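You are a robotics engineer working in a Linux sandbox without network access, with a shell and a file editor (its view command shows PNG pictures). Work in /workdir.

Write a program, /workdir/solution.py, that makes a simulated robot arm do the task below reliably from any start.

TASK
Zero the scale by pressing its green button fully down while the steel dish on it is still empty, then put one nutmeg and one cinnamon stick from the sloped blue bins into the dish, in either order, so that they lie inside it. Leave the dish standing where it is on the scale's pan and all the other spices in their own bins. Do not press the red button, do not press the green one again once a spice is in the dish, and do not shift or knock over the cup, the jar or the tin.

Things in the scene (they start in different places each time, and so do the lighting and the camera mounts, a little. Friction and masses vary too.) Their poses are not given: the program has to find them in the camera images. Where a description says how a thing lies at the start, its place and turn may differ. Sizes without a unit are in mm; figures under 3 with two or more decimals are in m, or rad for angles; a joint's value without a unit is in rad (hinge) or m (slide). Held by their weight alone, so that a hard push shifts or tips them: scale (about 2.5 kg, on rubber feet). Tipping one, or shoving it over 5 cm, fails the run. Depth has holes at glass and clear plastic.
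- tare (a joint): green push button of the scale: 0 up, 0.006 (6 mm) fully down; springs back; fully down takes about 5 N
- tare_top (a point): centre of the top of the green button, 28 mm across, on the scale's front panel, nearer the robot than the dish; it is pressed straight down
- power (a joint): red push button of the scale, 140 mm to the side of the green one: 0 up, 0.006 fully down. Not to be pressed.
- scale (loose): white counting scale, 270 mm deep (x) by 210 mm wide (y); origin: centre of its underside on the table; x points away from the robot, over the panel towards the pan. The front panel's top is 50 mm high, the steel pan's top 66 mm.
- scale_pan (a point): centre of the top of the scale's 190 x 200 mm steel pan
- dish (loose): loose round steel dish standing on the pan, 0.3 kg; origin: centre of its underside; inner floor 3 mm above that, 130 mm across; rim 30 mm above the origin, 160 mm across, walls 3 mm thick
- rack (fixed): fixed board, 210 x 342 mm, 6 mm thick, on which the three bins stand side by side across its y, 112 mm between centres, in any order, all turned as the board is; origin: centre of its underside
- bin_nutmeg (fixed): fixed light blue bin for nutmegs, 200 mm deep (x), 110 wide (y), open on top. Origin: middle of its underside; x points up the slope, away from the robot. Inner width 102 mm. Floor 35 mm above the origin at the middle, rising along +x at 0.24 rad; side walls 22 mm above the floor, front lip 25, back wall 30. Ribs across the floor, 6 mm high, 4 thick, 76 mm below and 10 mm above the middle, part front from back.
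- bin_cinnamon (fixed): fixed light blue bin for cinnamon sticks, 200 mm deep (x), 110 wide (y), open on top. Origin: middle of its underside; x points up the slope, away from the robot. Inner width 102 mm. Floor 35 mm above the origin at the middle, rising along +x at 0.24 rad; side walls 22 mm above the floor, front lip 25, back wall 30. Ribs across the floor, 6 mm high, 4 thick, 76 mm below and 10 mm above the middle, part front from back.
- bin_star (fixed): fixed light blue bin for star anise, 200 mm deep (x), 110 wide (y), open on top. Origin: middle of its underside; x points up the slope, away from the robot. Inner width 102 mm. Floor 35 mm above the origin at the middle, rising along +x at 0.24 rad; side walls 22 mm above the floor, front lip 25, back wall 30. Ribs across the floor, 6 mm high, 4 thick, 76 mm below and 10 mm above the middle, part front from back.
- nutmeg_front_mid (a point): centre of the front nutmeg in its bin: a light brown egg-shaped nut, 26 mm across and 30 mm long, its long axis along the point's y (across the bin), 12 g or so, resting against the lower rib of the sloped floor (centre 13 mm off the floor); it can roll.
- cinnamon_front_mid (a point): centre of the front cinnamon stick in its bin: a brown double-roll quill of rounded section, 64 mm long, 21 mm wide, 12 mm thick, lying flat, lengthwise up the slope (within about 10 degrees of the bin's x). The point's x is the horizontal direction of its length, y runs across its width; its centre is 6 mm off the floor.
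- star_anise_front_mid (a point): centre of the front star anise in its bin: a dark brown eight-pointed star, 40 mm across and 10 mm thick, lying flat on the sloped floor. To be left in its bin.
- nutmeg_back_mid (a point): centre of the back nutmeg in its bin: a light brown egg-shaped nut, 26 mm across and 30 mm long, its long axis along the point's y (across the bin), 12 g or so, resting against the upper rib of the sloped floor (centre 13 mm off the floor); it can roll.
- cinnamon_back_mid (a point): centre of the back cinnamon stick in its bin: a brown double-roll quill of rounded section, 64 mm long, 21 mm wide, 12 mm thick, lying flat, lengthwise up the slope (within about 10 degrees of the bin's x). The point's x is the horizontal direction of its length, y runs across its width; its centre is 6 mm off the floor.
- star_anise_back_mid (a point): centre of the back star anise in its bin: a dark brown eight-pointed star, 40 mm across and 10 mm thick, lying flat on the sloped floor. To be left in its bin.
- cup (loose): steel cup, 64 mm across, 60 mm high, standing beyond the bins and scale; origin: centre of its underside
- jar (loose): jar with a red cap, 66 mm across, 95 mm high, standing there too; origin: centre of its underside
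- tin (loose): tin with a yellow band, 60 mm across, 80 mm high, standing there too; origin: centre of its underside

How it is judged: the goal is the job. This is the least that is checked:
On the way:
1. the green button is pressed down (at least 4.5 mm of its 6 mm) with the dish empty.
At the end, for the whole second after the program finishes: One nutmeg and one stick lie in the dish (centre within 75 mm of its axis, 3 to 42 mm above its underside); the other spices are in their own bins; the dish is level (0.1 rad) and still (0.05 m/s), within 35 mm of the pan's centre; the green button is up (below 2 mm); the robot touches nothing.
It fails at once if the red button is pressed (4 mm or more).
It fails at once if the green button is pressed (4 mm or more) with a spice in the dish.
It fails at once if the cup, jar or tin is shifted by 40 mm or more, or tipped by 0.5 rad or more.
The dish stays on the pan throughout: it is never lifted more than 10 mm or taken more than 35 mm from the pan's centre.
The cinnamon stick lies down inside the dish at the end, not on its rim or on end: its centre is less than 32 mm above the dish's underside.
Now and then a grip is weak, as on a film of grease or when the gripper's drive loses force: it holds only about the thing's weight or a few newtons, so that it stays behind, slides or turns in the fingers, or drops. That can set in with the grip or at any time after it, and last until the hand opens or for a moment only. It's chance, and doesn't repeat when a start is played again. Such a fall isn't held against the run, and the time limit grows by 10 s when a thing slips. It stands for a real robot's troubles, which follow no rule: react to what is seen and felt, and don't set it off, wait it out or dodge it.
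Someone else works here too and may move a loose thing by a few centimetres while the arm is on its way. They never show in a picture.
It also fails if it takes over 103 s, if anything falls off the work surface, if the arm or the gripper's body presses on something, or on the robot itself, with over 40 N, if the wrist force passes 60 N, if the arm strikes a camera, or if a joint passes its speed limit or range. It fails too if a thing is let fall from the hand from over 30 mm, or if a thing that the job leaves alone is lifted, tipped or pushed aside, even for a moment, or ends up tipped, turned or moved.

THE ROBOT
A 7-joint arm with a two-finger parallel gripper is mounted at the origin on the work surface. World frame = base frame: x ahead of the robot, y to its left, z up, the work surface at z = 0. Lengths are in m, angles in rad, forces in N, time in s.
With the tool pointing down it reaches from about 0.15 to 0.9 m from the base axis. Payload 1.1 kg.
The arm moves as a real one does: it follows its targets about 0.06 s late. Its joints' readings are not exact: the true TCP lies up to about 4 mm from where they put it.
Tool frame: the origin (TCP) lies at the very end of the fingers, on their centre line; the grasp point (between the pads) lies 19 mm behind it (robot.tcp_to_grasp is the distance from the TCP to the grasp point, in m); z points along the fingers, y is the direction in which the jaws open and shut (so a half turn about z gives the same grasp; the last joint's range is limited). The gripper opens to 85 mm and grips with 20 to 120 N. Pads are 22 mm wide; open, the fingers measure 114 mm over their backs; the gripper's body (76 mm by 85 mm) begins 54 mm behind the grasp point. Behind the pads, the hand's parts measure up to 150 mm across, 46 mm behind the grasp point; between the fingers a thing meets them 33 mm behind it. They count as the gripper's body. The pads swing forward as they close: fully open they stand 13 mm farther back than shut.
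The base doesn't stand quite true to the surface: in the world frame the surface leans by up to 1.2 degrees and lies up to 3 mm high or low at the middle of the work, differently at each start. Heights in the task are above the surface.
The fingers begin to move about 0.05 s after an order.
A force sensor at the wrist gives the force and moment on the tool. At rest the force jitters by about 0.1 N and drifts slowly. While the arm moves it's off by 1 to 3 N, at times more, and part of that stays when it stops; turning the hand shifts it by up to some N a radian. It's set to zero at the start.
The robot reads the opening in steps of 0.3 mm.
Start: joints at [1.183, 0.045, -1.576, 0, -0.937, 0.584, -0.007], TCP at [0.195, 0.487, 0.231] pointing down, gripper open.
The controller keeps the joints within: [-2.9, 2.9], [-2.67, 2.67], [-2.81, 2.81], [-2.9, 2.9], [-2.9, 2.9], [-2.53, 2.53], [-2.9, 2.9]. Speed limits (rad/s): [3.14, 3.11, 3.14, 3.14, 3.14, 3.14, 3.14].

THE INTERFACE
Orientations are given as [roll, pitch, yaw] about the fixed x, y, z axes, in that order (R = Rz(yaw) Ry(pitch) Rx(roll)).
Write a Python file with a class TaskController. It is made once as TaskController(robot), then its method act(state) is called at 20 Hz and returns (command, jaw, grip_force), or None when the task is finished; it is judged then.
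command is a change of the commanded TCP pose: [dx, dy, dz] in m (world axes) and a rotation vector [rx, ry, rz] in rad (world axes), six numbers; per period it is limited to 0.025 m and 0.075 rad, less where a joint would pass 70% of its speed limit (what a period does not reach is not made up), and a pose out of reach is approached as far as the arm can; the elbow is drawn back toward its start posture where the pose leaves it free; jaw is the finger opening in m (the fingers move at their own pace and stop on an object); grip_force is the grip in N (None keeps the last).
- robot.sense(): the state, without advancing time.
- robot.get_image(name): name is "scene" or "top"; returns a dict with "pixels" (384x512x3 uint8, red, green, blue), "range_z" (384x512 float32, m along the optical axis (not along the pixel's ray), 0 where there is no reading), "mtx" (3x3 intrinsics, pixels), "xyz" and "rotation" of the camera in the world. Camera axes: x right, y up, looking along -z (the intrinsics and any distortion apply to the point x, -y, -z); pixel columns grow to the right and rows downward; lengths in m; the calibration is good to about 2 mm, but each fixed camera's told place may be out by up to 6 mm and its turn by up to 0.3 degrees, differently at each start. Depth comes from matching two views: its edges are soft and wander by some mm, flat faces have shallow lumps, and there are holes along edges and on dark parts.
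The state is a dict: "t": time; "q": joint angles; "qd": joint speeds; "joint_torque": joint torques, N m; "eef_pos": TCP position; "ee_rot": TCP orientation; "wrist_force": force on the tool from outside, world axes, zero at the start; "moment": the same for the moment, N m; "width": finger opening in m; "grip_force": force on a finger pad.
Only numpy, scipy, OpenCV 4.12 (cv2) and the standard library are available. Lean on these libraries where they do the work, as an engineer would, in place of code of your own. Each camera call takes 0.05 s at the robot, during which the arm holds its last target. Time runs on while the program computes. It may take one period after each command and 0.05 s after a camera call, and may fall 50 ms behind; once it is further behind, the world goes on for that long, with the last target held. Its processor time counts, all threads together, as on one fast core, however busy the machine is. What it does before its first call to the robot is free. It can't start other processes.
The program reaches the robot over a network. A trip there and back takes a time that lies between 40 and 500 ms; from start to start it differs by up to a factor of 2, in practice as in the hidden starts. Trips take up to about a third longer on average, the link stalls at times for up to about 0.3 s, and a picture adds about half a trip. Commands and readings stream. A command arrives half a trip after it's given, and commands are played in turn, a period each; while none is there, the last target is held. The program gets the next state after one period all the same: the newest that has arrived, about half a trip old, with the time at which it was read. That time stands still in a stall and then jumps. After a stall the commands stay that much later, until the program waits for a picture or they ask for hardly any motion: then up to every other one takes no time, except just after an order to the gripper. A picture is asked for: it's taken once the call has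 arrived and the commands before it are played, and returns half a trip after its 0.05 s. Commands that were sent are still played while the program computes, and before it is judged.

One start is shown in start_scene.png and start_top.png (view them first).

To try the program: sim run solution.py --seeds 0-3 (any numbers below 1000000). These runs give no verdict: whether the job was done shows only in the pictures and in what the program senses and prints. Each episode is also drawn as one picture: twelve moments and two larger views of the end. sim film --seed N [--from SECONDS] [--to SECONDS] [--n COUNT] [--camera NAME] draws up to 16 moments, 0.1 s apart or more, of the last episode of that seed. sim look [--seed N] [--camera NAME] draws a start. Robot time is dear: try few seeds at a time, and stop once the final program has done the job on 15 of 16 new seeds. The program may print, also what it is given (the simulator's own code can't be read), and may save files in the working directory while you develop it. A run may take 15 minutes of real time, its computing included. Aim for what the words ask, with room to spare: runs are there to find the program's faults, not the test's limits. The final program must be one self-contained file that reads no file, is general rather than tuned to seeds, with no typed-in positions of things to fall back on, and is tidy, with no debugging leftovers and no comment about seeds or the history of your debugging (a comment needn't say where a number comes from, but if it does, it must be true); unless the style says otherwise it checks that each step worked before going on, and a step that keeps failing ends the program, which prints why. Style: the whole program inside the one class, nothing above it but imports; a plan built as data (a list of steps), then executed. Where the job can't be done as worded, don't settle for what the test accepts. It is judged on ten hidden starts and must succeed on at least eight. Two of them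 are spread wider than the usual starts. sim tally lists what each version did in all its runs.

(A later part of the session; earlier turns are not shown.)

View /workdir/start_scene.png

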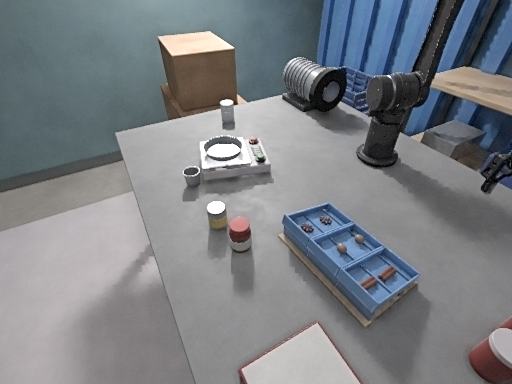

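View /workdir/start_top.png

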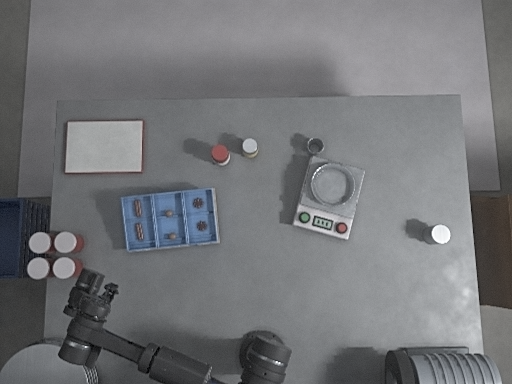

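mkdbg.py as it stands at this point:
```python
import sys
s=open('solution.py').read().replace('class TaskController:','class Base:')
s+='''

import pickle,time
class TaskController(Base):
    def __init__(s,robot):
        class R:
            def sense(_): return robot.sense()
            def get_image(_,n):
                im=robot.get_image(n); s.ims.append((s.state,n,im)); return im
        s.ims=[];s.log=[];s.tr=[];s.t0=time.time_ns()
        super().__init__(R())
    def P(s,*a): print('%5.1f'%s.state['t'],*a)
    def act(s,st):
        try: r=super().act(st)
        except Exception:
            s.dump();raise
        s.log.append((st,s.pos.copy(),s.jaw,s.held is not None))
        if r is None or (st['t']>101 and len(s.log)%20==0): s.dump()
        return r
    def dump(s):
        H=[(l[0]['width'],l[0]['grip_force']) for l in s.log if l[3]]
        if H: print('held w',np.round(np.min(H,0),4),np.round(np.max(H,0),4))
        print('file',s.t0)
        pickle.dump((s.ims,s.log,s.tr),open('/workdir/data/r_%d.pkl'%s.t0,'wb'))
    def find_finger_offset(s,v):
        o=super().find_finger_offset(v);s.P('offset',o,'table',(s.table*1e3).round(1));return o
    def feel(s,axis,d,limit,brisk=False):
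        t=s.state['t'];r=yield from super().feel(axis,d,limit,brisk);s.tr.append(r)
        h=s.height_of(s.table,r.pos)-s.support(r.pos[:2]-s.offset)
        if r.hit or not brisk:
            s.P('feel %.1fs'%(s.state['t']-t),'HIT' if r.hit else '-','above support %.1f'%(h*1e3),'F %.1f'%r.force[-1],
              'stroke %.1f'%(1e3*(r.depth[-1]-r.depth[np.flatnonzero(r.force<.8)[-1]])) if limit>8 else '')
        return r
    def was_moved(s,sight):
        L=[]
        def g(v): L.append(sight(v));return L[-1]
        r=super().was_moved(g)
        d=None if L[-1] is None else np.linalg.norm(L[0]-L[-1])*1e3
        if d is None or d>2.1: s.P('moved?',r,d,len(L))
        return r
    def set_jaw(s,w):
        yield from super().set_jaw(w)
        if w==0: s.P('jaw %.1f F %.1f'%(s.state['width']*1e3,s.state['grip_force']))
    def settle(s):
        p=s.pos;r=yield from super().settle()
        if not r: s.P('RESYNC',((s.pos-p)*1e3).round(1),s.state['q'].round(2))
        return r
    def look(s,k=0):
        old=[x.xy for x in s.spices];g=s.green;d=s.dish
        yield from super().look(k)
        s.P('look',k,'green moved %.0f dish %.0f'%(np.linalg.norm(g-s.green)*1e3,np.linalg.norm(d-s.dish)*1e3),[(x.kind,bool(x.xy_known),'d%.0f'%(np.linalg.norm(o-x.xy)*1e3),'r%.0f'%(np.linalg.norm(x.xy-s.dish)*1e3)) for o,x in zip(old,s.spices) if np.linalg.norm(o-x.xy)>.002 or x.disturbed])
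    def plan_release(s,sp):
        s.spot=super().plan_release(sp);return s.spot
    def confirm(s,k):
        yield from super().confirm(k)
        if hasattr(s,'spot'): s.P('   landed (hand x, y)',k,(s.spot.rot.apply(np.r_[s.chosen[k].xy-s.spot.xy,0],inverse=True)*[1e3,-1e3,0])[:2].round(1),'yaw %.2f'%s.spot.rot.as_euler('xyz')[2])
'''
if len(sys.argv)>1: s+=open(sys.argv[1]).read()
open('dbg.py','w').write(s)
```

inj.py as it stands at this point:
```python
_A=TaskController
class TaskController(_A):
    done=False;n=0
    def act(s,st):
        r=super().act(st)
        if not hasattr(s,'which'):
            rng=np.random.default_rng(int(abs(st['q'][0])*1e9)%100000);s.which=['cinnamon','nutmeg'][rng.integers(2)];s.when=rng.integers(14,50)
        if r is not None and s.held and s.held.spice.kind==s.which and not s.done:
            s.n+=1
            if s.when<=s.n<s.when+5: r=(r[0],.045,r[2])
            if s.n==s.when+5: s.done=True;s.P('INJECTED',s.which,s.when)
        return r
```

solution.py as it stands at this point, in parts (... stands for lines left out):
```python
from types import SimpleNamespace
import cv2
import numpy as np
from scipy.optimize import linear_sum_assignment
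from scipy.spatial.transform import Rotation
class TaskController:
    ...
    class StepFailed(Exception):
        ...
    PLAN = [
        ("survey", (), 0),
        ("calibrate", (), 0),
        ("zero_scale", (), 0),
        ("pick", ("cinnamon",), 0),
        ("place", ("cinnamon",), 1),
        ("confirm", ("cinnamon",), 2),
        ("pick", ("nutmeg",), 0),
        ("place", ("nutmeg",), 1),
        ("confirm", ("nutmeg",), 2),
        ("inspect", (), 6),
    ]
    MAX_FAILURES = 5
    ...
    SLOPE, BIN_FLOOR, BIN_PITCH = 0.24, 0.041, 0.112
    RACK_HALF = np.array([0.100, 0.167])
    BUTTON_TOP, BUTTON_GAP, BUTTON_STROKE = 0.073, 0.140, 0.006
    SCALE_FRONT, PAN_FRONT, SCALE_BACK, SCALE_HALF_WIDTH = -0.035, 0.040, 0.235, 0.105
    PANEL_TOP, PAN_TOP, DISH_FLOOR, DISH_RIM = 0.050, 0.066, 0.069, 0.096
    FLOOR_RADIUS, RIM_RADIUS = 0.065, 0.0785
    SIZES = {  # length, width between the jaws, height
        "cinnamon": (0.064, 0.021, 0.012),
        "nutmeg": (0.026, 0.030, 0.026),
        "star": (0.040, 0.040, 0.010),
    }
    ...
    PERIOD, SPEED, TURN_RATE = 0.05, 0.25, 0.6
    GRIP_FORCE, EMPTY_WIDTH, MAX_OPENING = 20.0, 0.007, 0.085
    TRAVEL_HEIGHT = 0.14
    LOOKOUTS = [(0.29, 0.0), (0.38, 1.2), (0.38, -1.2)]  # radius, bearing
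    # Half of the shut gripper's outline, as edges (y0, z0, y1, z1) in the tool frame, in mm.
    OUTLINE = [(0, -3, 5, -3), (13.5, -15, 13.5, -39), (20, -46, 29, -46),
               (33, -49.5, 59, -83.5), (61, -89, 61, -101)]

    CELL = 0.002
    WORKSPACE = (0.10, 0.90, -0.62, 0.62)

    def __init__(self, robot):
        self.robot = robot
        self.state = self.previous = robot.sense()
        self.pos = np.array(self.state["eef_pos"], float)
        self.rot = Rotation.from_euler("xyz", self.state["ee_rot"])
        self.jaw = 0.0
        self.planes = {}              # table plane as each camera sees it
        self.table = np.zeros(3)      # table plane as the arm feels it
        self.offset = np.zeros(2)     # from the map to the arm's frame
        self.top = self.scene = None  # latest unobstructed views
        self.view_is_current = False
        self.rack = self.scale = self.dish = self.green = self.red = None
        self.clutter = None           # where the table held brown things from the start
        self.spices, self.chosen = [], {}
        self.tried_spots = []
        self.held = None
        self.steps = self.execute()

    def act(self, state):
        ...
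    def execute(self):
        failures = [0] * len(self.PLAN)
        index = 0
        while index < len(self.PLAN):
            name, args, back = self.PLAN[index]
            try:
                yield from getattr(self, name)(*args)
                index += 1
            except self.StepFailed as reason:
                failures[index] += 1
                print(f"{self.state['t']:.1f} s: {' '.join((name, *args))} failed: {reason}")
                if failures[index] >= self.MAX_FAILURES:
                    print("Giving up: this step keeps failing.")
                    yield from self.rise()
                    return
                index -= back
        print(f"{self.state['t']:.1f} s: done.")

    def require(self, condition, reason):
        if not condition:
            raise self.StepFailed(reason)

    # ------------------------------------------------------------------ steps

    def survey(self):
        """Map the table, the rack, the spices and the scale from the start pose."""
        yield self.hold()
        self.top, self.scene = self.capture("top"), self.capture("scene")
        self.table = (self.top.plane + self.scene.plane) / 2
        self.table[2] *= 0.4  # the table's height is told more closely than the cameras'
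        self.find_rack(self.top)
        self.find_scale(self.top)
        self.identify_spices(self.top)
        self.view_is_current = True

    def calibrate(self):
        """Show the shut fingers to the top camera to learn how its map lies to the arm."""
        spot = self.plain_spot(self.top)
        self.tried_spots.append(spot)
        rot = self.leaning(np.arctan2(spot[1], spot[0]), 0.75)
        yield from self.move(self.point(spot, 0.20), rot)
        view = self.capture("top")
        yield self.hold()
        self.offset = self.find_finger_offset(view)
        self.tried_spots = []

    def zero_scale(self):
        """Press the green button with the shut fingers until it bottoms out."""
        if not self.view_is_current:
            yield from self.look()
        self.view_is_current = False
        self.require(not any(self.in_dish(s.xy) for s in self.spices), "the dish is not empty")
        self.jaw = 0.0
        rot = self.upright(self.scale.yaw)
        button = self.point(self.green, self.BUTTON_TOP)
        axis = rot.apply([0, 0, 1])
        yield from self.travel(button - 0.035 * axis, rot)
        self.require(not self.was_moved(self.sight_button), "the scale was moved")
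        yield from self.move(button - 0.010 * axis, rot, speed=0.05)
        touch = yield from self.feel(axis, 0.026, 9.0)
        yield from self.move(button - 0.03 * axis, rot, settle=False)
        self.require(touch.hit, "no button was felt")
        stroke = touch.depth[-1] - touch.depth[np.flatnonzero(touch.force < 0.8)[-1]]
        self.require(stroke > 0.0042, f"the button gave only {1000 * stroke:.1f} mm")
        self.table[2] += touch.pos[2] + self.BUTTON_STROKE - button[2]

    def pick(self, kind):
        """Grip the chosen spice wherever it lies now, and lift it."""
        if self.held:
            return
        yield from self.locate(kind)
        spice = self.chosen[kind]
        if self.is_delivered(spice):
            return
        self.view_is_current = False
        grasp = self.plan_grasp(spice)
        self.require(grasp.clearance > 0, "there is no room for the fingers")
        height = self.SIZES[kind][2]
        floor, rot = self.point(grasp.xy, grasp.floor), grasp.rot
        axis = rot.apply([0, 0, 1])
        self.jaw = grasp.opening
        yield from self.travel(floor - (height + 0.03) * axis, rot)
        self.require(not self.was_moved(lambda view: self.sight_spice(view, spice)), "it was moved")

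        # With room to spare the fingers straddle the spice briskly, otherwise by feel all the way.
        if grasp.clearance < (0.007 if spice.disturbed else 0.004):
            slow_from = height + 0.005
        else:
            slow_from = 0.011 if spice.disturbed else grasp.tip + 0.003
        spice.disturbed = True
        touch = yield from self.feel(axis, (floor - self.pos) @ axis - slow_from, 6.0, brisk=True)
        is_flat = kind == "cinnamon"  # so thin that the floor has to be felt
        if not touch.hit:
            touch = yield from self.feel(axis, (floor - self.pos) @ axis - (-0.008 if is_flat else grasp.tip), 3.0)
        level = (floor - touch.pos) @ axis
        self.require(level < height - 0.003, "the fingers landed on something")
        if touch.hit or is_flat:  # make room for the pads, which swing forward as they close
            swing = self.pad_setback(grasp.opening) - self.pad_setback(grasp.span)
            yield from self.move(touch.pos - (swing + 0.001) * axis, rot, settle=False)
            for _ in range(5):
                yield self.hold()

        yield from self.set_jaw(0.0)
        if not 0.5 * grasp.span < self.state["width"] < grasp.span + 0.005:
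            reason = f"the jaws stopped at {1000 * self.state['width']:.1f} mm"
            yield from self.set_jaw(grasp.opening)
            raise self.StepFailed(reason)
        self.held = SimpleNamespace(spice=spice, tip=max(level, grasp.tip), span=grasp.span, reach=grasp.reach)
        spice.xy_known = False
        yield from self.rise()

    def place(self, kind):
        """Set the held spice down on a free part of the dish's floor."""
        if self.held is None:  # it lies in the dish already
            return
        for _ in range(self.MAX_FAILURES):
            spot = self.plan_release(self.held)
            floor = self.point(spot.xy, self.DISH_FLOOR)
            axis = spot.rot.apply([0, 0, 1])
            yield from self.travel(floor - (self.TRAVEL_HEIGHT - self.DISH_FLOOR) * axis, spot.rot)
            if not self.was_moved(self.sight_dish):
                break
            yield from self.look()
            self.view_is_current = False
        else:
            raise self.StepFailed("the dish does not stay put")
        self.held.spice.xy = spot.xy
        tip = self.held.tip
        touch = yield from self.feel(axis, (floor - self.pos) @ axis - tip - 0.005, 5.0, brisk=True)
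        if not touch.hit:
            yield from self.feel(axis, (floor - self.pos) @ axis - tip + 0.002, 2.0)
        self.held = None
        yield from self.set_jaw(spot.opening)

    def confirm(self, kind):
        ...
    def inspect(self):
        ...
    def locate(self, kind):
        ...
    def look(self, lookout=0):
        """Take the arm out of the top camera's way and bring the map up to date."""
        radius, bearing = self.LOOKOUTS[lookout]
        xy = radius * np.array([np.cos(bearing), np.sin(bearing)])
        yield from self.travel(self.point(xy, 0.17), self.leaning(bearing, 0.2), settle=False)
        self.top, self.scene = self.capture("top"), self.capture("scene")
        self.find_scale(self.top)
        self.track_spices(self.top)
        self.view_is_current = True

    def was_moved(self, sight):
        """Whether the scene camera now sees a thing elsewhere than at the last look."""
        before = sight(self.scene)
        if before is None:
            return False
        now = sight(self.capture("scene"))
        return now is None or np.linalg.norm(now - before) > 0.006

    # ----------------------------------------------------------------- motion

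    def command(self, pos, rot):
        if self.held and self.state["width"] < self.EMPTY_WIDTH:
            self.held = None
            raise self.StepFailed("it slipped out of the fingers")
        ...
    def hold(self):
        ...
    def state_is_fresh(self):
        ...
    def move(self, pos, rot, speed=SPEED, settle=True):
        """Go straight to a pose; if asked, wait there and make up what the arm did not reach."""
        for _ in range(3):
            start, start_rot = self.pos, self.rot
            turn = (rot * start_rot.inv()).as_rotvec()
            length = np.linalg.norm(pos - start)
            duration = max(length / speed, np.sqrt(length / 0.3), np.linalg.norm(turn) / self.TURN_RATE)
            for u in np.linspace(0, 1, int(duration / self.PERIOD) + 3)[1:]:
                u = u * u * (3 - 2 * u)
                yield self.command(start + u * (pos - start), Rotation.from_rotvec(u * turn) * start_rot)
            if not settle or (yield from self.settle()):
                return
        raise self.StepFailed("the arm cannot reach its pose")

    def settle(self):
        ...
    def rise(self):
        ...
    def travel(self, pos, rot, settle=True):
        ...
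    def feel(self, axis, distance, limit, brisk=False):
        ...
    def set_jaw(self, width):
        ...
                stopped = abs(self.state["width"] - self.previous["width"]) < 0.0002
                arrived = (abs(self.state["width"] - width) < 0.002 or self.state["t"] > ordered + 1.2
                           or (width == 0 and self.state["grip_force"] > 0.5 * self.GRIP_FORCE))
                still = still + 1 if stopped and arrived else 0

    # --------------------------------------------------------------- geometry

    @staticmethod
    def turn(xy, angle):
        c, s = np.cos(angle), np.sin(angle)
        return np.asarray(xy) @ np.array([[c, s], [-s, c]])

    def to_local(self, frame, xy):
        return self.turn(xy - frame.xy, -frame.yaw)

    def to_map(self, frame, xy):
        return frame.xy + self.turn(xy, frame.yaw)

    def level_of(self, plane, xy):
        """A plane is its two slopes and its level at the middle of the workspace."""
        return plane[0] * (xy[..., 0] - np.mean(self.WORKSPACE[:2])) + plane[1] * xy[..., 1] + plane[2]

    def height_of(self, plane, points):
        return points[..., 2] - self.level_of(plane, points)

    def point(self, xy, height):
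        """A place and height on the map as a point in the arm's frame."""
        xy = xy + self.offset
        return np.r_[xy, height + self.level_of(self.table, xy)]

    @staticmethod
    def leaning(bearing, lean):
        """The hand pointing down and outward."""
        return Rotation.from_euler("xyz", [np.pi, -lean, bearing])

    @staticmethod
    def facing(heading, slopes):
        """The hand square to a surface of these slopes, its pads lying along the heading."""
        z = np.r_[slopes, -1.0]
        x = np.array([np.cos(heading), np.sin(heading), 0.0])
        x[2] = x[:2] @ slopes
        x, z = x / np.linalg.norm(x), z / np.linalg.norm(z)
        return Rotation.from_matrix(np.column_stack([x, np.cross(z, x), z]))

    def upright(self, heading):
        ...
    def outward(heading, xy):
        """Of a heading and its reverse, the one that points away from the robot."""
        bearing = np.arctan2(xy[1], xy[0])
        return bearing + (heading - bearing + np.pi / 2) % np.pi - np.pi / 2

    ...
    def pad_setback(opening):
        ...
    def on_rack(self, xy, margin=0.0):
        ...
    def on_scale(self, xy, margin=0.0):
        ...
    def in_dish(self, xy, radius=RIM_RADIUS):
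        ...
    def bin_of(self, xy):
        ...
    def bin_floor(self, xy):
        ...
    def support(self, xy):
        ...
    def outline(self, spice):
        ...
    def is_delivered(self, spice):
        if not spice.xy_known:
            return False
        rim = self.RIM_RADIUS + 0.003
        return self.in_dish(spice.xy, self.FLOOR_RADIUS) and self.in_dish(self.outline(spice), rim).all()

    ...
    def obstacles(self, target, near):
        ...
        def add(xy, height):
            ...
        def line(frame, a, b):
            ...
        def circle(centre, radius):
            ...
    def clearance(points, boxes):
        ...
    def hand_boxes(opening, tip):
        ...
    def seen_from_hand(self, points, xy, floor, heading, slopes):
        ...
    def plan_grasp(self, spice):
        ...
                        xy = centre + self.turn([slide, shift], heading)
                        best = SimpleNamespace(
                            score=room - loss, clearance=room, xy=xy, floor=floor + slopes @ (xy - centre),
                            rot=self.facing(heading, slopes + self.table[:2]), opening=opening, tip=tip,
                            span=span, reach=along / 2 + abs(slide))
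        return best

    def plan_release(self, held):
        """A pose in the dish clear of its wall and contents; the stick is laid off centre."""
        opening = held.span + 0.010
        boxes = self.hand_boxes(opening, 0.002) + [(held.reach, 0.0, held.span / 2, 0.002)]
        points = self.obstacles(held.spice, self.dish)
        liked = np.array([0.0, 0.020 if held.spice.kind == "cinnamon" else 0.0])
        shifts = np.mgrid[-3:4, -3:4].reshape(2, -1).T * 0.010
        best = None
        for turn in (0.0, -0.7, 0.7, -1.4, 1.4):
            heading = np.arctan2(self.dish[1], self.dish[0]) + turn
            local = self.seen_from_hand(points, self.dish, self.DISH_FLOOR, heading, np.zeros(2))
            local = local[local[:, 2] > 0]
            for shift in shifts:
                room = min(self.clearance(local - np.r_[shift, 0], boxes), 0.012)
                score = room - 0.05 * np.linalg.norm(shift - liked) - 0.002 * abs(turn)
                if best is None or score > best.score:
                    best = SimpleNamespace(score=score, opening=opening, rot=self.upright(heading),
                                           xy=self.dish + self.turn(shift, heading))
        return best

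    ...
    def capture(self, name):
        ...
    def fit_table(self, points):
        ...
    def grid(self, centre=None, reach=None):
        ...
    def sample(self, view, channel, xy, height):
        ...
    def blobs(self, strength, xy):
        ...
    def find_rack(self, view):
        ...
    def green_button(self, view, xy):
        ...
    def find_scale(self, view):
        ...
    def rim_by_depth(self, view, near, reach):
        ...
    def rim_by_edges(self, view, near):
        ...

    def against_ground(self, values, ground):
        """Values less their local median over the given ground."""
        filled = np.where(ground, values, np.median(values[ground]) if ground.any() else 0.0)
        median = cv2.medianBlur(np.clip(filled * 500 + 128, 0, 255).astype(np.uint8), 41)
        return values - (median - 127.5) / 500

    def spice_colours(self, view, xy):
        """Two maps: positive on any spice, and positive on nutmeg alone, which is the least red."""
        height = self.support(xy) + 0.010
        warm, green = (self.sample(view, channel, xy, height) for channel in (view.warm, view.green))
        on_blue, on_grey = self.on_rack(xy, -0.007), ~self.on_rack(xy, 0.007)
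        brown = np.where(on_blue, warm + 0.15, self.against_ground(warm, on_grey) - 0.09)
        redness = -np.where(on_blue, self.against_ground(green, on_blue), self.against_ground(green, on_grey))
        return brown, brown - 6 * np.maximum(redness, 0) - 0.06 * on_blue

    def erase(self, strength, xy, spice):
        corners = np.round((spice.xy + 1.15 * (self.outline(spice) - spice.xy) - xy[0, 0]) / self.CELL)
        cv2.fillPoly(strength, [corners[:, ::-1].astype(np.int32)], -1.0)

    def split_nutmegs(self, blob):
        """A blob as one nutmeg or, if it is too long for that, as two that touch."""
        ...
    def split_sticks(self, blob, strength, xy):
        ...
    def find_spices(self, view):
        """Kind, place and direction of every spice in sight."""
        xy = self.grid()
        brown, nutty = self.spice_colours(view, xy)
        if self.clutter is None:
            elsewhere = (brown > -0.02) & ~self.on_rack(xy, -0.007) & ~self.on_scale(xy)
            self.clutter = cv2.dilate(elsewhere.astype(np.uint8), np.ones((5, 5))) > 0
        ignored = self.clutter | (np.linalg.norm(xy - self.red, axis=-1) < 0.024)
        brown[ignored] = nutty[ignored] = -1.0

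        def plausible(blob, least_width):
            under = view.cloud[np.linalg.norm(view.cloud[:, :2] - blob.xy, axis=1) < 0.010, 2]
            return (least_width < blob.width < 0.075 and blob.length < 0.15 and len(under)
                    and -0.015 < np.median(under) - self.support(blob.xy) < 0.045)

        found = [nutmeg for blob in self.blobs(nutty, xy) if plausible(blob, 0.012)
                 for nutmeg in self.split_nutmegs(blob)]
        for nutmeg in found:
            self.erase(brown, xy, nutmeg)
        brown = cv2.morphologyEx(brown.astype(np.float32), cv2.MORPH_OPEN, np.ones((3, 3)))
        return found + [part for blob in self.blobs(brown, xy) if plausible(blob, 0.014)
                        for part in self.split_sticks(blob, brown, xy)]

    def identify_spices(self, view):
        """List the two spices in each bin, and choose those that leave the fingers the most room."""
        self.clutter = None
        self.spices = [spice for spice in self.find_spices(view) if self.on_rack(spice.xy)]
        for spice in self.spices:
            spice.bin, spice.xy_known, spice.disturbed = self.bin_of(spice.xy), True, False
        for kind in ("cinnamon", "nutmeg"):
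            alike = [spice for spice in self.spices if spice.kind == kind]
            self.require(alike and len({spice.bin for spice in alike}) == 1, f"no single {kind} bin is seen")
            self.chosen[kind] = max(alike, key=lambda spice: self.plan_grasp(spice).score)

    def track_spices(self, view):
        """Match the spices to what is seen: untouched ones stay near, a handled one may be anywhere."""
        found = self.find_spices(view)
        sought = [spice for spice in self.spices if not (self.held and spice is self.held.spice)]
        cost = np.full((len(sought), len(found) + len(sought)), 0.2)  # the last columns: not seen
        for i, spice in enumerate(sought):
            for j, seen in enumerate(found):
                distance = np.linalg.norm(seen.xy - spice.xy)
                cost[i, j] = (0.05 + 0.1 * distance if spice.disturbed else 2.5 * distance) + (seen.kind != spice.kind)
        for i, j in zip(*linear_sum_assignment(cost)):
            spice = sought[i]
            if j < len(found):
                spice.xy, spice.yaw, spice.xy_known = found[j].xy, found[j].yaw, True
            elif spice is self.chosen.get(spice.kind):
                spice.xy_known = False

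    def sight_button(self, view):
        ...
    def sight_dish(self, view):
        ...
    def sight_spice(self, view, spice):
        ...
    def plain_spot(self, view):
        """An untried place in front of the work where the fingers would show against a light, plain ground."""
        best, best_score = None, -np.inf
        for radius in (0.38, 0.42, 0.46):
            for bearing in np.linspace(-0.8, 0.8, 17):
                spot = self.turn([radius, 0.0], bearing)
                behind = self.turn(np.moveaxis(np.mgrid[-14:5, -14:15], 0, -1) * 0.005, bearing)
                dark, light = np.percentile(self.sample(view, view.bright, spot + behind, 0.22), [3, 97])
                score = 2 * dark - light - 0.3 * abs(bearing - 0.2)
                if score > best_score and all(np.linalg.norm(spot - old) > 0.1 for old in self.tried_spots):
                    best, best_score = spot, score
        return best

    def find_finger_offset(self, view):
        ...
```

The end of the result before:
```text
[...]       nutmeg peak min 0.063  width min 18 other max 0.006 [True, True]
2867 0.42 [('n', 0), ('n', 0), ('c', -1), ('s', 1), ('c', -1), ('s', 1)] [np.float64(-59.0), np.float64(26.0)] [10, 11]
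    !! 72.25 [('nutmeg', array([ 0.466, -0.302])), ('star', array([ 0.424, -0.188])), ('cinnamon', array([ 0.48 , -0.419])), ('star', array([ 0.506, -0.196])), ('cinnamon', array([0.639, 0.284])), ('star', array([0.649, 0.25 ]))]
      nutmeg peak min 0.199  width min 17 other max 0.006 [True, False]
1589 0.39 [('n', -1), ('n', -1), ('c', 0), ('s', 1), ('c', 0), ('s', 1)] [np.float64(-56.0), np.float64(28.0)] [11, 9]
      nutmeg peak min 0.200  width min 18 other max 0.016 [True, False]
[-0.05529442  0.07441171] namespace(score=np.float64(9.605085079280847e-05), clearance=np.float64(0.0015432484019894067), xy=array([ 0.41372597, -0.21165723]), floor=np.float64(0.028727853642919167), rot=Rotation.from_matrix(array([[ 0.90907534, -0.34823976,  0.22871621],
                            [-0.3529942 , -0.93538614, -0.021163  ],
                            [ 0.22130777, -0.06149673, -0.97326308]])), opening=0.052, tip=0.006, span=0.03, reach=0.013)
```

```bash
cd /workdir; cat > st.py <<'E'
import pickle,sys,numpy as np,glob,time,cv2
from solution import TaskController as T
rows=[]
for f in sorted(glob.glob('data/r_*')):
    ims,log,tr=pickle.load(open(f,'rb'))
    class R:
        q=[ims[0][2],ims[1][2]]
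        def sense(s): return ims[0][0]
        def get_image(s,n): return s.q.pop(0)
    r=R();c=T(r);list(c.survey())
    for st,n,im in [i for i in ims[3:] if i[1]=='top'][:4]:
        r.q=[im];v=c.capture(n);c.find_scale(v);F=c.find_spices(v)
        xy=c.grid();h=c.support(xy)+.01;w,g,b=(c.sample(v,ch,xy,h) for ch in(v.warm,v.green,v.bright))
        bl,gr=c.on_rack(xy,-.007),~c.on_rack(xy,.007)
        W=np.where(bl,c.against_ground(w+.4,bl),c.against_ground(w,gr));G=-np.where(bl,c.against_ground(g,bl),c.against_ground(g,gr))
        for x in F:
            m=np.linalg.norm(xy-x.xy,axis=-1)<.006
            rows.append((x.kind,bool(c.on_rack(x.xy)),W[m].mean(),G[m].mean(),G[m].mean()/W[m].mean(),b[m].mean(),f[-8:-4]))
pickle.dump(rows,open('data/st.pkl','wb'))
for k in('nutmeg','cinnamon','star'):
    for o in(True,False):
        A=np.array([r[2:6] for r in rows if r[0]==k and r[1]==o])
        if len(A): print(k,o,len(A));print(np.percentile(A,[0,3,50,97,100],axis=0).T.round(3))
print([r for r in rows if r[0]=='star' and not r[1]])
E
python3 st.py
```

```text
nutmeg True 89
[[ 4.190e-01  4.260e-01  5.160e-01  5.660e-01  5.720e-01]
 [-7.000e-03 -6.000e-03 -1.000e-03  9.000e-03  2.800e-02]
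 [-1.300e-02 -1.200e-02 -1.000e-03  1.900e-02  6.100e-02]
 [ 7.310e-01  7.490e-01  9.770e-01  1.124e+00  1.164e+00]]
nutmeg False 15
[[ 0.181  0.19   0.229  0.261  0.266]
 [-0.01  -0.006  0.01   0.018  0.018]
 [-0.044 -0.026  0.041  0.078  0.08 ]
 [ 0.838  0.868  0.957  1.164  1.216]]
cinnamon True 66
[[0.466 0.474 0.568 0.68  0.683]
 [0.029 0.038 0.055 0.073 0.076]
 [0.062 0.073 0.094 0.126 0.131]
 [0.515 0.522 0.683 0.875 1.025]]
cinnamon False 36
[[0.218 0.228 0.286 0.355 0.359]
 [0.043 0.044 0.076 0.093 0.097]
 [0.173 0.188 0.26  0.323 0.326]
 [0.536 0.541 0.642 0.916 0.945]]
star True 104
[[0.398 0.413 0.541 0.591 0.598]
 [0.028 0.033 0.055 0.071 0.072]
 [0.069 0.075 0.105 0.127 0.13 ]
 [0.442 0.46  0.543 0.735 0.752]]
star False 2
[[0.189 0.191 0.208 0.224 0.226]
 [0.024 0.024 0.024 0.025 0.025]
 [0.112 0.112 0.118 0.125 0.125]
 [0.906 0.909 0.961 1.014 1.017]]
[('star', False, np.float64(0.1894932499996253), np.float64(0.023712027943560057), np.float64(0.12513389233446018), np.float32(1.0172095), '9205'), ('star', False, np.float64(0.22556859467710763), np.float64(0.025193577140037504), np.float64(0.11168920556561118), np.float32(0.90563625), '2867')]
```

```bash
cd /workdir; python3 - <<'E'
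s=open('solution.py').read()
def rep(a,b):
    global s
    assert a in s,a
    s=s.replace(a,b)
def between(a,b,new):
    global s
    i=s.index(a);j=s.index(b,i);s=s[:i]+new+s[j:]
between("        brown = np.where(on_blue, warm + 0.15","    def erase(",'''        warmth, greenness = (np.where(on_blue, self.against_ground(values + lift, on_blue),
                                      self.against_ground(values, on_grey))
                             for values, lift in ((warm, 0.4), (green, 0.0)))
        brown = np.where(on_blue, warm + 0.15, warmth - 0.09)
        margin = cv2.GaussianBlur(greenness + np.where(on_blue, 0.04, 0.15) * warmth, (0, 0), 1.5)
        return brown, np.where(margin > 0, brown, -1.0)

''')
rep('''        warmth, greenness = (np.where(on_blue, self.against_ground(values + lift, on_blue),
                                      self.against_ground(values, on_grey))
                             for values, lift in ((warm, 0.4), (green, 0.0)))
''','''        warmth, greenness = (np.where(on_blue, self.against_ground(values, on_blue),
                                      self.against_ground(values, on_grey)) for values in (warm, green))
''')
between("        filled = np.where(ground","    def spice_colours",'''        if ground.any():
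            values = values - np.median(values[ground])
        coded = np.clip(np.where(ground, values, 0.0) * 500 + 128, 0, 255).astype(np.uint8)
        return values - (cv2.medianBlur(coded, 41) - 127.5) / 500

''')
rep('''                cost[i, j] = (0.05 + 0.1 * distance if spice.disturbed else 2.5 * distance) + (seen.kind != spice.kind)
''','''                cost[i, j] = 0.05 + 0.1 * distance if spice.disturbed else 2.5 * distance
                if seen.kind != spice.kind:  # off the rack, shape and colour are less sure signs
                    cost[i, j] += 1.0 if self.on_rack(seen.xy) else 0.08
''')
rep("if plausible(blob, 0.012)","if plausible(blob, 0.015)")
open('solution.py','w').write(s)
E
sed -i 's/N+=\[pk(x.xy) for x in F if x.kind==.nutmeg.\];O+=\[pk(x.xy) for x in F if x.kind!=.nutmeg.\]/N+=[pk(x.xy) for x in F if x.kind=="nutmeg"];O+=[(U[np.linalg.norm(xy-x.xy,axis=-1)<.012]>0).sum() for x in F if x.kind!="nutmeg"]/' rp.py; python3 rp.py | sed 's/np.float64//g'
```

```text
9363 0.47 [('n', 0), ('n', 0), ('s', -1), ('c', 1), ('s', -1), ('c', 1)] [(-61.0), (23.0)] [11, 7]
      nutmeg peak min 0.147  width min 24 other max 0.000 [False, True]
1074 0.42 [('n', -1), ('n', -1), ('s', 1), ('c', 0), ('s', 1), ('c', 0)] [(-60.0), (25.0)] [10, 10]
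      nutmeg peak min 0.150  width min 23 other max 0.000 [True, True]
9104 0.42 [('n', 0), ('n', 0), ('c', -1), ('s', 1), ('c', -1), ('s', 1)] [(-60.0), (23.0)] [11, 7]
      nutmeg peak min 0.128  width min 24 other max 0.000 [True, True]
1384 0.42 [('n', 1), ('n', 1), ('c', -1), ('s', 0), ('c', -1), ('s', 0)] [(-59.0), (24.0)] [11, 9]
      nutmeg peak min 0.153  width min 22 other max 0.000 [False, True]
1250 0.43 [('n', 0), ('n', 0), ('s', -1), ('c', 1), ('s', -1), ('c', 1)] [(-62.0), (22.0)] [11, 9]
      nutmeg peak min 0.166  width min 26 other max 11.000 [True, True]
6458 0.41 [('n', -1), ('n', -1), ('c', 1), ('s', 0), ('c', 1), ('s', 0)] [(-62.0), (21.0)] [11, 9]
      nutmeg peak min 0.139  width min 23 other max 0.000 [True, True]
0055 0.42 [('n', 0), ('n', 0), ('c', -1), ('s', 1), ('c', -1), ('s', 1)] [(-61.0), (22.0)] [11, 9]
      nutmeg peak min 0.106  width min 22 other max 0.000 [False, True]
6866 0.39 [('n', -1), ('n', -1), ('s', 0), ('c', 1), ('s', 0), ('c', 1)] [(-61.0), (22.0)] [11, 9]
      nutmeg peak min 0.156  width min 22 other max 0.000 [False, True]
2239 0.41 [('n', 0), ('n', 0), ('s', -1), ('c', 1), ('s', -1), ('c', 1)] [(-61.0), (23.0)] [11, 8]
      nutmeg peak min 0.174  width min 24 other max 0.000 [False, True]
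2385 0.47 [('n', 1), ('n', 1), ('s', -1), ('c', 0), ('s', -1), ('c', 0)] [(-62.0), (22.0)] [11, 8]
      nutmeg peak min 0.171  width min 22 other max 0.000 [False, True]
4191 0.39 [('n', 0), ('n', 0), ('s', 1), ('c', -1), ('s', 1), ('c', -1)] [(-58.0), (26.0)] [11, 8]
      nutmeg peak min 0.176  width min 22 other max 0.000 [True, True]
4703 0.36 [('n', 0), ('n', 0), ('s', 1), ('c', -1), ('s', 1), ('c', -1)] [(-61.0), (22.0)] [11, 10]
      nutmeg peak min 0.187  width min 25 other max 0.000 [False, True]
4662 0.28 [('n', 1), ('n', 1), ('c', 0), ('s', -1), ('c', 0), ('s', -1)] [(-58.0), (25.0)] [11, 9]
      nutmeg peak min 0.194  width min 22 other max 0.000 [True, True]
9205 0.39 [('n', 0), ('n', 0), ('c', -1), ('s', 1), ('c', -1), ('s', 1)] [(-60.0), (25.0)] [11, 11]
      nutmeg peak min 0.109  width min 21 other max 0.000 [True, True]
2867 0.35 [('n', 0), ('n', 0), ('c', -1), ('s', 1), ('c', -1), ('s', 1)] [(-59.0), (26.0)] [10, 11]
      nutmeg peak min 0.151  width min 23 other max 0.000 [True, False]
1589 0.40 [('n', -1), ('n', -1), ('c', 0), ('s', 1), ('c', 0), ('s', 1)] [(-56.0), (28.0)] [11, 9]
      nutmeg peak min 0.284  width min 24 other max 0.000 [True, False]
[-0.05542149  0.07477165] namespace(score=(0.00041235076473677013), clearance=(0.0018595483159333684), xy=array([ 0.41363866, -0.21128565]), floor=(0.028696758885051243), rot=Rotation.from_matrix(array([[ 0.90907534, -0.34823976,  0.22871621],
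                            [-0.3529942 , -0.93538614, -0.021163  ],
                            [ 0.22130777, -0.06149673, -0.97326308]])), opening=0.052, tip=0.006, span=0.03, reach=0.013)
```

```bash
cd /workdir; python3 - <<'E'
s=open('solution.py').read()
def rep(a,b):
    global s
    assert a in s,a
    s=s.replace(a,b)
def between(a,b,new):
    global s
    i=s.index(a);j=s.index(b,i);s=s[:i]+new+s[j:]
rep("WORKSPACE = (0.10, 0.90, -0.62, 0.62)","WORKSPACE = (0.10, 0.92, -0.70, 0.70)")
rep('''                    yield from self.rise()
                    return''','''                    self.held = None
                    yield from self.rise()
                    return''')
rep('''        """Map the table, the rack, the spices and the scale from the start pose."""
        yield self.hold()
''','''        """Map the table, the rack, the spices and the scale."""
        if self.top is not None:  # the arm may have hidden something at the first try
            yield from self.stand_aside(0)
        yield self.hold()
''')
rep("yield from self.move(self.point(spot, 0.20), rot)","yield from self.travel(self.point(spot, 0.20), rot)")
between('''        """Take the arm out of the top''','''        self.top, self.scene = self.capture("top"), self.capture("scene")
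        self.find_scale(self.top)
        self.track''','''        """Take the arm out of the top camera's way and bring the map up to date."""
        self.view_is_current = False
        yield from self.stand_aside(lookout)
''')
between("    def was_moved(","    # ------------------------------------------------------------",'''    def stand_aside(self, lookout):
        radius, bearing = self.LOOKOUTS[lookout]
        xy = self.turn([radius, 0.0], bearing)
        yield from self.travel(self.point(xy, 0.17), self.leaning(bearing, 0.2), settle=False)

    def was_moved(self, place, sight):
        """Whether the scene camera now sees a thing elsewhere than at the last look.

        It has no say if it could not see the thing then, or if the top camera has
        already proved it wrong about this place.
        """
        before = sight(self.scene)
        if before is None or any(np.linalg.norm(place - doubted) < 0.006 for doubted in self.doubted):
            return False
        now = sight(self.capture("scene"))
        moved = now is None or np.linalg.norm(now - before) > 0.006
        if moved:
            self.doubted.append(place)
        return moved

''')
rep("self.was_moved(self.sight_button)","self.was_moved(self.green, self.sight_button)")
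rep("self.was_moved(self.sight_dish)","self.was_moved(self.dish, self.sight_dish)")
rep('''        self.require(not self.was_moved(lambda view: self.sight_spice(view, spice)), "it was moved")''','''        self.require(not self.was_moved(spice.xy, lambda view: self.sight_spice(view, spice)), "it was moved")''')
rep('''        self.tried_spots = []
        self.held = None''','''        self.tried_spots, self.doubted = [], []
        self.held = None''')
rep('''        self.offset = self.find_finger_offset(view)
        self.tried_spots = []
''','''        self.offset = self.find_finger_offset(view)
''')
rep("np.linalg.norm(spot - old) > 0.1 for","np.linalg.norm(spot - old) > 0.06 for")
rep("stroke > 0.0042","stroke > 0.005")
between("            start, start_rot = self.pos, self.rot\n","            if not settle or",'''            start = self.pos
            (yaw, lean), (end_yaw, end_lean) = self.yaw_and_lean(start, self.rot), self.yaw_and_lean(pos, rot)
            turn = (end_lean * lean.inv()).as_rotvec()
            length, angle = np.linalg.norm(pos - start), np.hypot(np.linalg.norm(turn), end_yaw - yaw)
            duration = max(length / speed, np.sqrt(length / 0.3), angle / self.TURN_RATE)
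            for u in np.linspace(0, 1, int(duration / self.PERIOD) + 3)[1:]:
                u = u * u * (3 - 2 * u)
                spin = Rotation.from_euler("z", yaw + u * (end_yaw - yaw))
                yield self.command(start + u * (pos - start), spin * Rotation.from_rotvec(u * turn) * lean)
''')
rep('''        yield from self.rise()
        axis = rot.apply([0, 0, 1])
        climb = self.height_of(self.table, pos)''','''        yield from self.rise()
        middle = (self.pos + pos)[:2] / 2
        if np.linalg.norm(middle) < 0.25:  # go round the robot's base
            bearing = np.arctan2(middle[1], middle[0])
            yield from self.move(self.point(self.turn([0.32, 0.0], bearing), 0.2), self.leaning(bearing, 0.2),
                                 settle=False)
        axis = rot.apply([0, 0, 1])
        climb = self.height_of(self.table, pos)''')
rep('''    @staticmethod
    def leaning(''','''    @staticmethod
    def yaw_and_lean(pos, rot):
        """An orientation split at its yaw, counted so that the wrist never has to turn past its stop."""
        bearing = np.arctan2(pos[1], pos[0])
        yaw = bearing + (rot.as_euler("xyz")[2] - bearing + np.pi) % (2 * np.pi) - np.pi
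        return yaw, Rotation.from_euler("z", -yaw) * rot

    @staticmethod
    def leaning(''')
rep('''        """Of a heading and its reverse, the one that points away from the robot."""
        bearing = np.arctan2(xy[1], xy[0])
''','''        """Of a heading and its reverse, the one that points ahead and away from the robot."""
        bearing = np.arctan2(xy[1], xy[0]) / 2
''')
rep('''        if not spice.xy_known:
            return False''','''        if not spice.xy_known or spice.on_end:
            return False''')
rep("spice.bin, spice.xy_known, spice.disturbed = self.bin_of(spice.xy), True, False","spice.bin, spice.xy_known, spice.disturbed, spice.on_end = self.bin_of(spice.xy), True, False, False")
rep('''found[j].xy, found[j].yaw, True
''','''found[j].xy, found[j].yaw, True
                spice.on_end = spice.kind == "cinnamon" and found[j].kind != "cinnamon"
''')
rep('''        self.view_is_current = False
        grasp = self.plan_grasp(spice)
''','''        self.view_is_current = False
        self.require(not spice.on_end, "it does not lie flat")
        grasp = self.plan_grasp(spice)
''')
open('solution.py','w').write(s)
s=open('mkdbg.py').read()
rep("def was_moved(s,sight)","def was_moved(s,pl,sight)");rep("was_moved(g)","was_moved(pl,g)");rep("d>2.1","d>3")
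rep("    def plan_release","""    def plan_grasp(s,sp):
        g=super().plan_grasp(sp)
        if sp.disturbed: s.P('grasp',sp.kind,sp.xy.round(3),'room %.1f span %.0f floor %.0f'%(g.clearance*1e3,g.span*1e3,g.floor*1e3))
        return g
    def plan_release""")
open('mkdbg.py','w').write(s)
E
sed -i 's/rng.integers(14,50)/rng.integers(5,45)/' inj.py; python3 mkdbg.py inj.py; sim run dbg.py --seeds 16-21 | grep -vE "printed|drawn|landed \(|held w"
```

```text
seed 16: ran (69.39 s, 0.64 s of it while the program computed)
  peaks (forces smoothed over 0.04 s; joint_speed as a share of its limit): {'wrist_N': 13.42, 'joint_speed': 0.5}
      3.9 offset [0.005 0.007] table [-2.2 -8.1  0. ]
     11.9 feel 4.0s HIT above support 21.7 F 9.7 stroke 6.4
     14.2 look 0 green moved 0 dish 0 []
     21.8 feel 3.4s HIT above support -3.0 F 4.2 
     22.7 jaw 20.0 F 20.6
     30.4 feel 3.4s HIT above support 1.7 F 2.1 
     33.1 look 0 green moved 0 dish 0 [('cinnamon', True, 'd1', 'r20')]
     40.5 feel 2.1s - above support 6.8 F 0.3 
     41.1 jaw 27.9 F 19.6
     42.9 INJECTED nutmeg 32
    43.4 s: place nutmeg failed: it slipped out of the fingers
     45.0 look 0 green moved 0 dish 0 [('nutmeg', True, 'd231', 'r274'), ('cinnamon', True, 'd0', 'r20'), ('cinnamon', True, 'd4', 'r247')]
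     45.0 grasp nutmeg [ 0.473 -0.032] room 9.1 span 30 floor 49
     49.4 moved? False None 1
     54.2 feel 3.0s - above support 6.8 F 0.0 
     54.8 jaw 25.5 F 19.6
     64.5 feel 3.0s HIT above support 8.6 F 2.1 
     67.4 look 0 green moved 0 dish 0 [('nutmeg', True, 'd8', 'r26'), ('cinnamon', True, 'd0', 'r21')]
    67.4 s: done.
    file 1799216429640395151
seed 17: ran (55.53 s, 1.55 s of it while the program computed)
  peaks (forces smoothed over 0.04 s; joint_speed as a share of its limit): {'wrist_N': 15.61, 'joint_speed': 0.4}
      3.7 offset [ 0.008 -0.007] table [ 3.8 16.7 -0.9]
     12.6 feel 4.1s HIT above support 20.3 F 9.1 stroke 6.3
     14.4 look 0 green moved 0 dish 0 []
     23.3 feel 3.4s HIT above support -2.5 F 4.0 
     24.2 jaw 20.0 F 20.7
     33.4 feel 4.1s HIT above support 1.8 F 2.6 
     35.9 look 0 green moved 0 dish 0 [('cinnamon', True, 'd1', 'r21')]
     43.6 feel 2.1s - above support 6.8 F -0.1 
     44.2 jaw 27.9 F 19.6
     46.5 INJECTED nutmeg 41
    47.0 s: place nutmeg failed: it slipped out of the fingers
     49.5 look 0 green moved 0 dish 0 [('nutmeg', True, 'd192', 'r127'), ('cinnamon', True, 'd0', 'r22')]
     49.5 grasp nutmeg [ 0.5   -0.133] room -3.8 span 30 floor 0
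    49.5 s: pick nutmeg failed: there is no room for the fingers
     50.6 look 0 green moved 0 dish 0 [('nutmeg', True, 'd0', 'r126'), ('cinnamon', True, 'd0', 'r22')]
     50.6 grasp nutmeg [ 0.5   -0.133] room -3.8 span 30 floor 0
    50.6 s: pick nutmeg failed: there is no room for the fingers
     51.5 look 0 green moved 0 dish 0 [('nutmeg', True, 'd0', 'r126'), ('cinnamon', True, 'd0', 'r21')]
     51.5 grasp nutmeg [ 0.5   -0.132] room -3.9 span 30 floor 0
    51.5 s: pick nutmeg failed: there is no room for the fingers
     52.4 look 0 green moved 0 dish 0 [('nutmeg', True, 'd0', 'r127'), ('cinnamon', True, 'd0', 'r22')]
     52.4 grasp nutmeg [ 0.5   -0.133] room -3.9 span 30 floor 0
    52.4 s: pick nutmeg failed: there is no room for the fingers
     53.3 look 0 green moved 0 dish 0 [('nutmeg', True, 'd0', 'r127'), ('cinnamon', True, 'd0', 'r22')]
     53.3 grasp nutmeg [ 0.5   -0.133] room -3.8 span 30 floor 0
    53.3 s: pick nutmeg failed: there is no room for the fingers
    Giving up: this step keeps failing.
    file 1799216429516242219
seed 18: ran (73.93 s, 0.62 s of it while the program computed)
  peaks (forces smoothed over 0.04 s; joint_speed as a share of its limit): {'wrist_N': 23.41, 'joint_speed': 0.46}
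      3.9 offset [ 0.001 -0.004] table [17.1  5.8  0.4]
     13.0 feel 5.0s HIT above support 18.0 F 9.3 stroke 6.3
     15.3 look 0 green moved 1 dish 1 []
     23.1 feel 2.2s HIT above support -1.2 F 5.2 
     24.1 jaw 20.0 F 20.8
     24.6 INJECTED cinnamon 5
    25.1 s: place cinnamon failed: it slipped out of the fingers
     26.7 look 0 green moved 0 dish 0 [('cinnamon', True, 'd10', 'r595')]
     26.7 grasp cinnamon [ 0.499 -0.356] room 6.0 span 21 floor 53
     39.0 feel 6.9s HIT above support -0.0 F 3.6 
     39.9 jaw 20.0 F 28.0
     49.8 feel 4.1s HIT above support 1.5 F 2.2 
     52.5 look 0 green moved 0 dish 0 [('cinnamon', True, 'd3', 'r19')]
     59.0 feel 1.6s - above support 6.9 F 0.3 
     59.5 jaw 27.9 F 19.6
     69.0 feel 4.0s HIT above support 7.7 F 2.1 
     71.9 look 0 green moved 0 dish 0 [('nutmeg', True, 'd5', 'r15'), ('cinnamon', True, 'd1', 'r18')]
    71.9 s: done.
    file 1799216429309991109
seed 19: ran (68.3 s, 0.56 s of it while the program computed)
  peaks (forces smoothed over 0.04 s; joint_speed as a share of its limit): {'wrist_N': 17.94, 'joint_speed': 0.48}
      4.3 offset [-0.003 -0.007] table [10.9 11.3 -1.3]
     12.7 feel 4.7s HIT above support 18.6 F 10.0 stroke 6.3
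     15.1 look 0 green moved 0 dish 0 []
     21.9 feel 1.4s HIT above support -1.2 F 4.9 
     22.9 jaw 20.0 F 20.8
     23.4 INJECTED cinnamon 7
    23.9 s: place cinnamon failed: it slipped out of the fingers
     25.2 look 0 green moved 0 dish 0 [('cinnamon', True, 'd24', 'r394')]
     25.2 grasp cinnamon [ 0.576 -0.145] room 9.0 span 21 floor 31
     28.9 moved? False 5.442880565672071 2
     34.5 feel 4.5s HIT above support -1.3 F 4.7 
     35.5 jaw 20.0 F 21.3
     44.1 feel 3.6s HIT above support 2.4 F 2.0 
     47.0 look 0 green moved 0 dish 0 [('cinnamon', True, 'd12', 'r24')]
     54.1 feel 1.6s - above support 6.7 F 0.5 
     54.7 jaw 27.9 F 19.6
     63.5 feel 3.5s HIT above support 7.5 F 2.0 
     66.4 look 0 green moved 0 dish 0 [('nutmeg', True, 'd6', 'r14'), ('cinnamon', True, 'd0', 'r24')]
    66.4 s: done.
    file 1799216429194728524
seed 20: stopped at 103.01 s: out of time (103.01 s, 0.66 s of it while the program computed)
  peaks (forces smoothed over 0.04 s; joint_speed as a share of its limit): {'wrist_N': 20.68, 'joint_speed': 0.71}
      5.8 offset [0.001 0.004] table [ 12.2 -15.2   1.8]
     15.7 feel 3.9s HIT above support 17.7 F 9.5 stroke 6.3
     17.9 look 0 green moved 0 dish 0 []
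     26.3 feel 3.5s HIT above support -4.1 F 6.0 
     27.3 jaw 20.0 F 20.7
     28.4 INJECTED cinnamon 18
    28.9 s: place cinnamon failed: it slipped out of the fingers
     30.0 look 0 green moved 0 dish 2 [('cinnamon', True, 'd38', 'r358')]
     30.0 grasp cinnamon [ 0.433 -0.081] room 6.5 span 64 floor 26
     42.4 feel 5.8s - above support -7.5 F 0.4 
     43.6 jaw 61.8 F 20.6
    44.3 s: pick cinnamon failed: it slipped out of the fingers
     46.8 look 0 green moved 0 dish 0 [('cinnamon', True, 'd4', 'r361')]
     46.8 grasp cinnamon [ 0.429 -0.083] room 8.5 span 64 floor 25
     62.9 feel 8.9s - above support -7.6 F 0.3 
     64.1 jaw 60.7 F 23.7
    64.8 s: place cinnamon failed: it slipped out of the fingers
     67.3 look 0 green moved 0 dish 0 [('cinnamon', True, 'd2', 'r363')]
     67.3 grasp cinnamon [ 0.429 -0.085] room 8.4 span 64 floor 26
     79.4 feel 5.1s - above support -7.5 F 0.0 
     80.5 jaw 62.1 F 21.1
    81.2 s: pick cinnamon failed: it slipped out of the fingers
     83.7 look 0 green moved 0 dish 2 [('cinnamon', True, 'd0', 'r364')]
     83.7 grasp cinnamon [ 0.429 -0.085] room 8.5 span 64 floor 26
    100.4 feel 9.0s - above support -7.6 F -0.0 
    file 1799216563554865581
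    101.5 jaw 62.1 F 20.6
    102.2 s: pick cinnamon failed: it slipped out of the fingers
    file 1799216563554865581
seed 21: ran (35.16 s, 0.88 s of it while the program computed)
  peaks (forces smoothed over 0.04 s; joint_speed as a share of its limit): {'wrist_N': 11.18, 'joint_speed': 0.41}
      4.1 offset [-0.005 -0.009] table [-14.2  -4.8   2.1]
     13.9 feel 5.7s HIT above support 20.3 F 10.4 stroke 6.2
     15.8 look 0 green moved 0 dish 0 []
     26.1 feel 4.5s HIT above support -2.5 F 4.3 
     27.1 jaw 20.0 F 19.4
     28.2 INJECTED cinnamon 19
    28.7 s: place cinnamon failed: it slipped out of the fingers
     29.9 look 0 green moved 0 dish 0 [('cinnamon', True, 'd33', 'r460')]
     29.9 grasp cinnamon [0.409 0.255] room -2.2 span 21 floor 30
    29.9 s: pick cinnamon failed: there is no room for the fingers
     30.6 look 0 green moved 0 dish 0 [('cinnamon', True, 'd0', 'r460')]
     30.6 grasp cinnamon [0.409 0.255] room -2.2 span 21 floor 30
    30.6 s: pick cinnamon failed: there is no room for the fingers
     31.4 look 0 green moved 0 dish 0 [('cinnamon', True, 'd0', 'r460')]
     31.4 grasp cinnamon [0.41  0.255] room -2.2 span 21 floor 30
    31.4 s: pick cinnamon failed: there is no room for the fingers
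     32.2 look 0 green moved 0 dish 0 [('cinnamon', True, 'd0', 'r460')]
     32.2 grasp cinnamon [0.409 0.255] room -2.3 span 21 floor 30
    32.2 s: pick cinnamon failed: there is no room for the fingers
     33.0 look 0 green moved 0 dish 0 [('cinnamon', True, 'd0', 'r460')]
     33.0 grasp cinnamon [0.409 0.255] room -2.2 span 21 floor 30
    33.0 s: pick cinnamon failed: there is no room for the fingers
    Giving up: this step keeps failing.
    file 1799216596552732547
6 run
```

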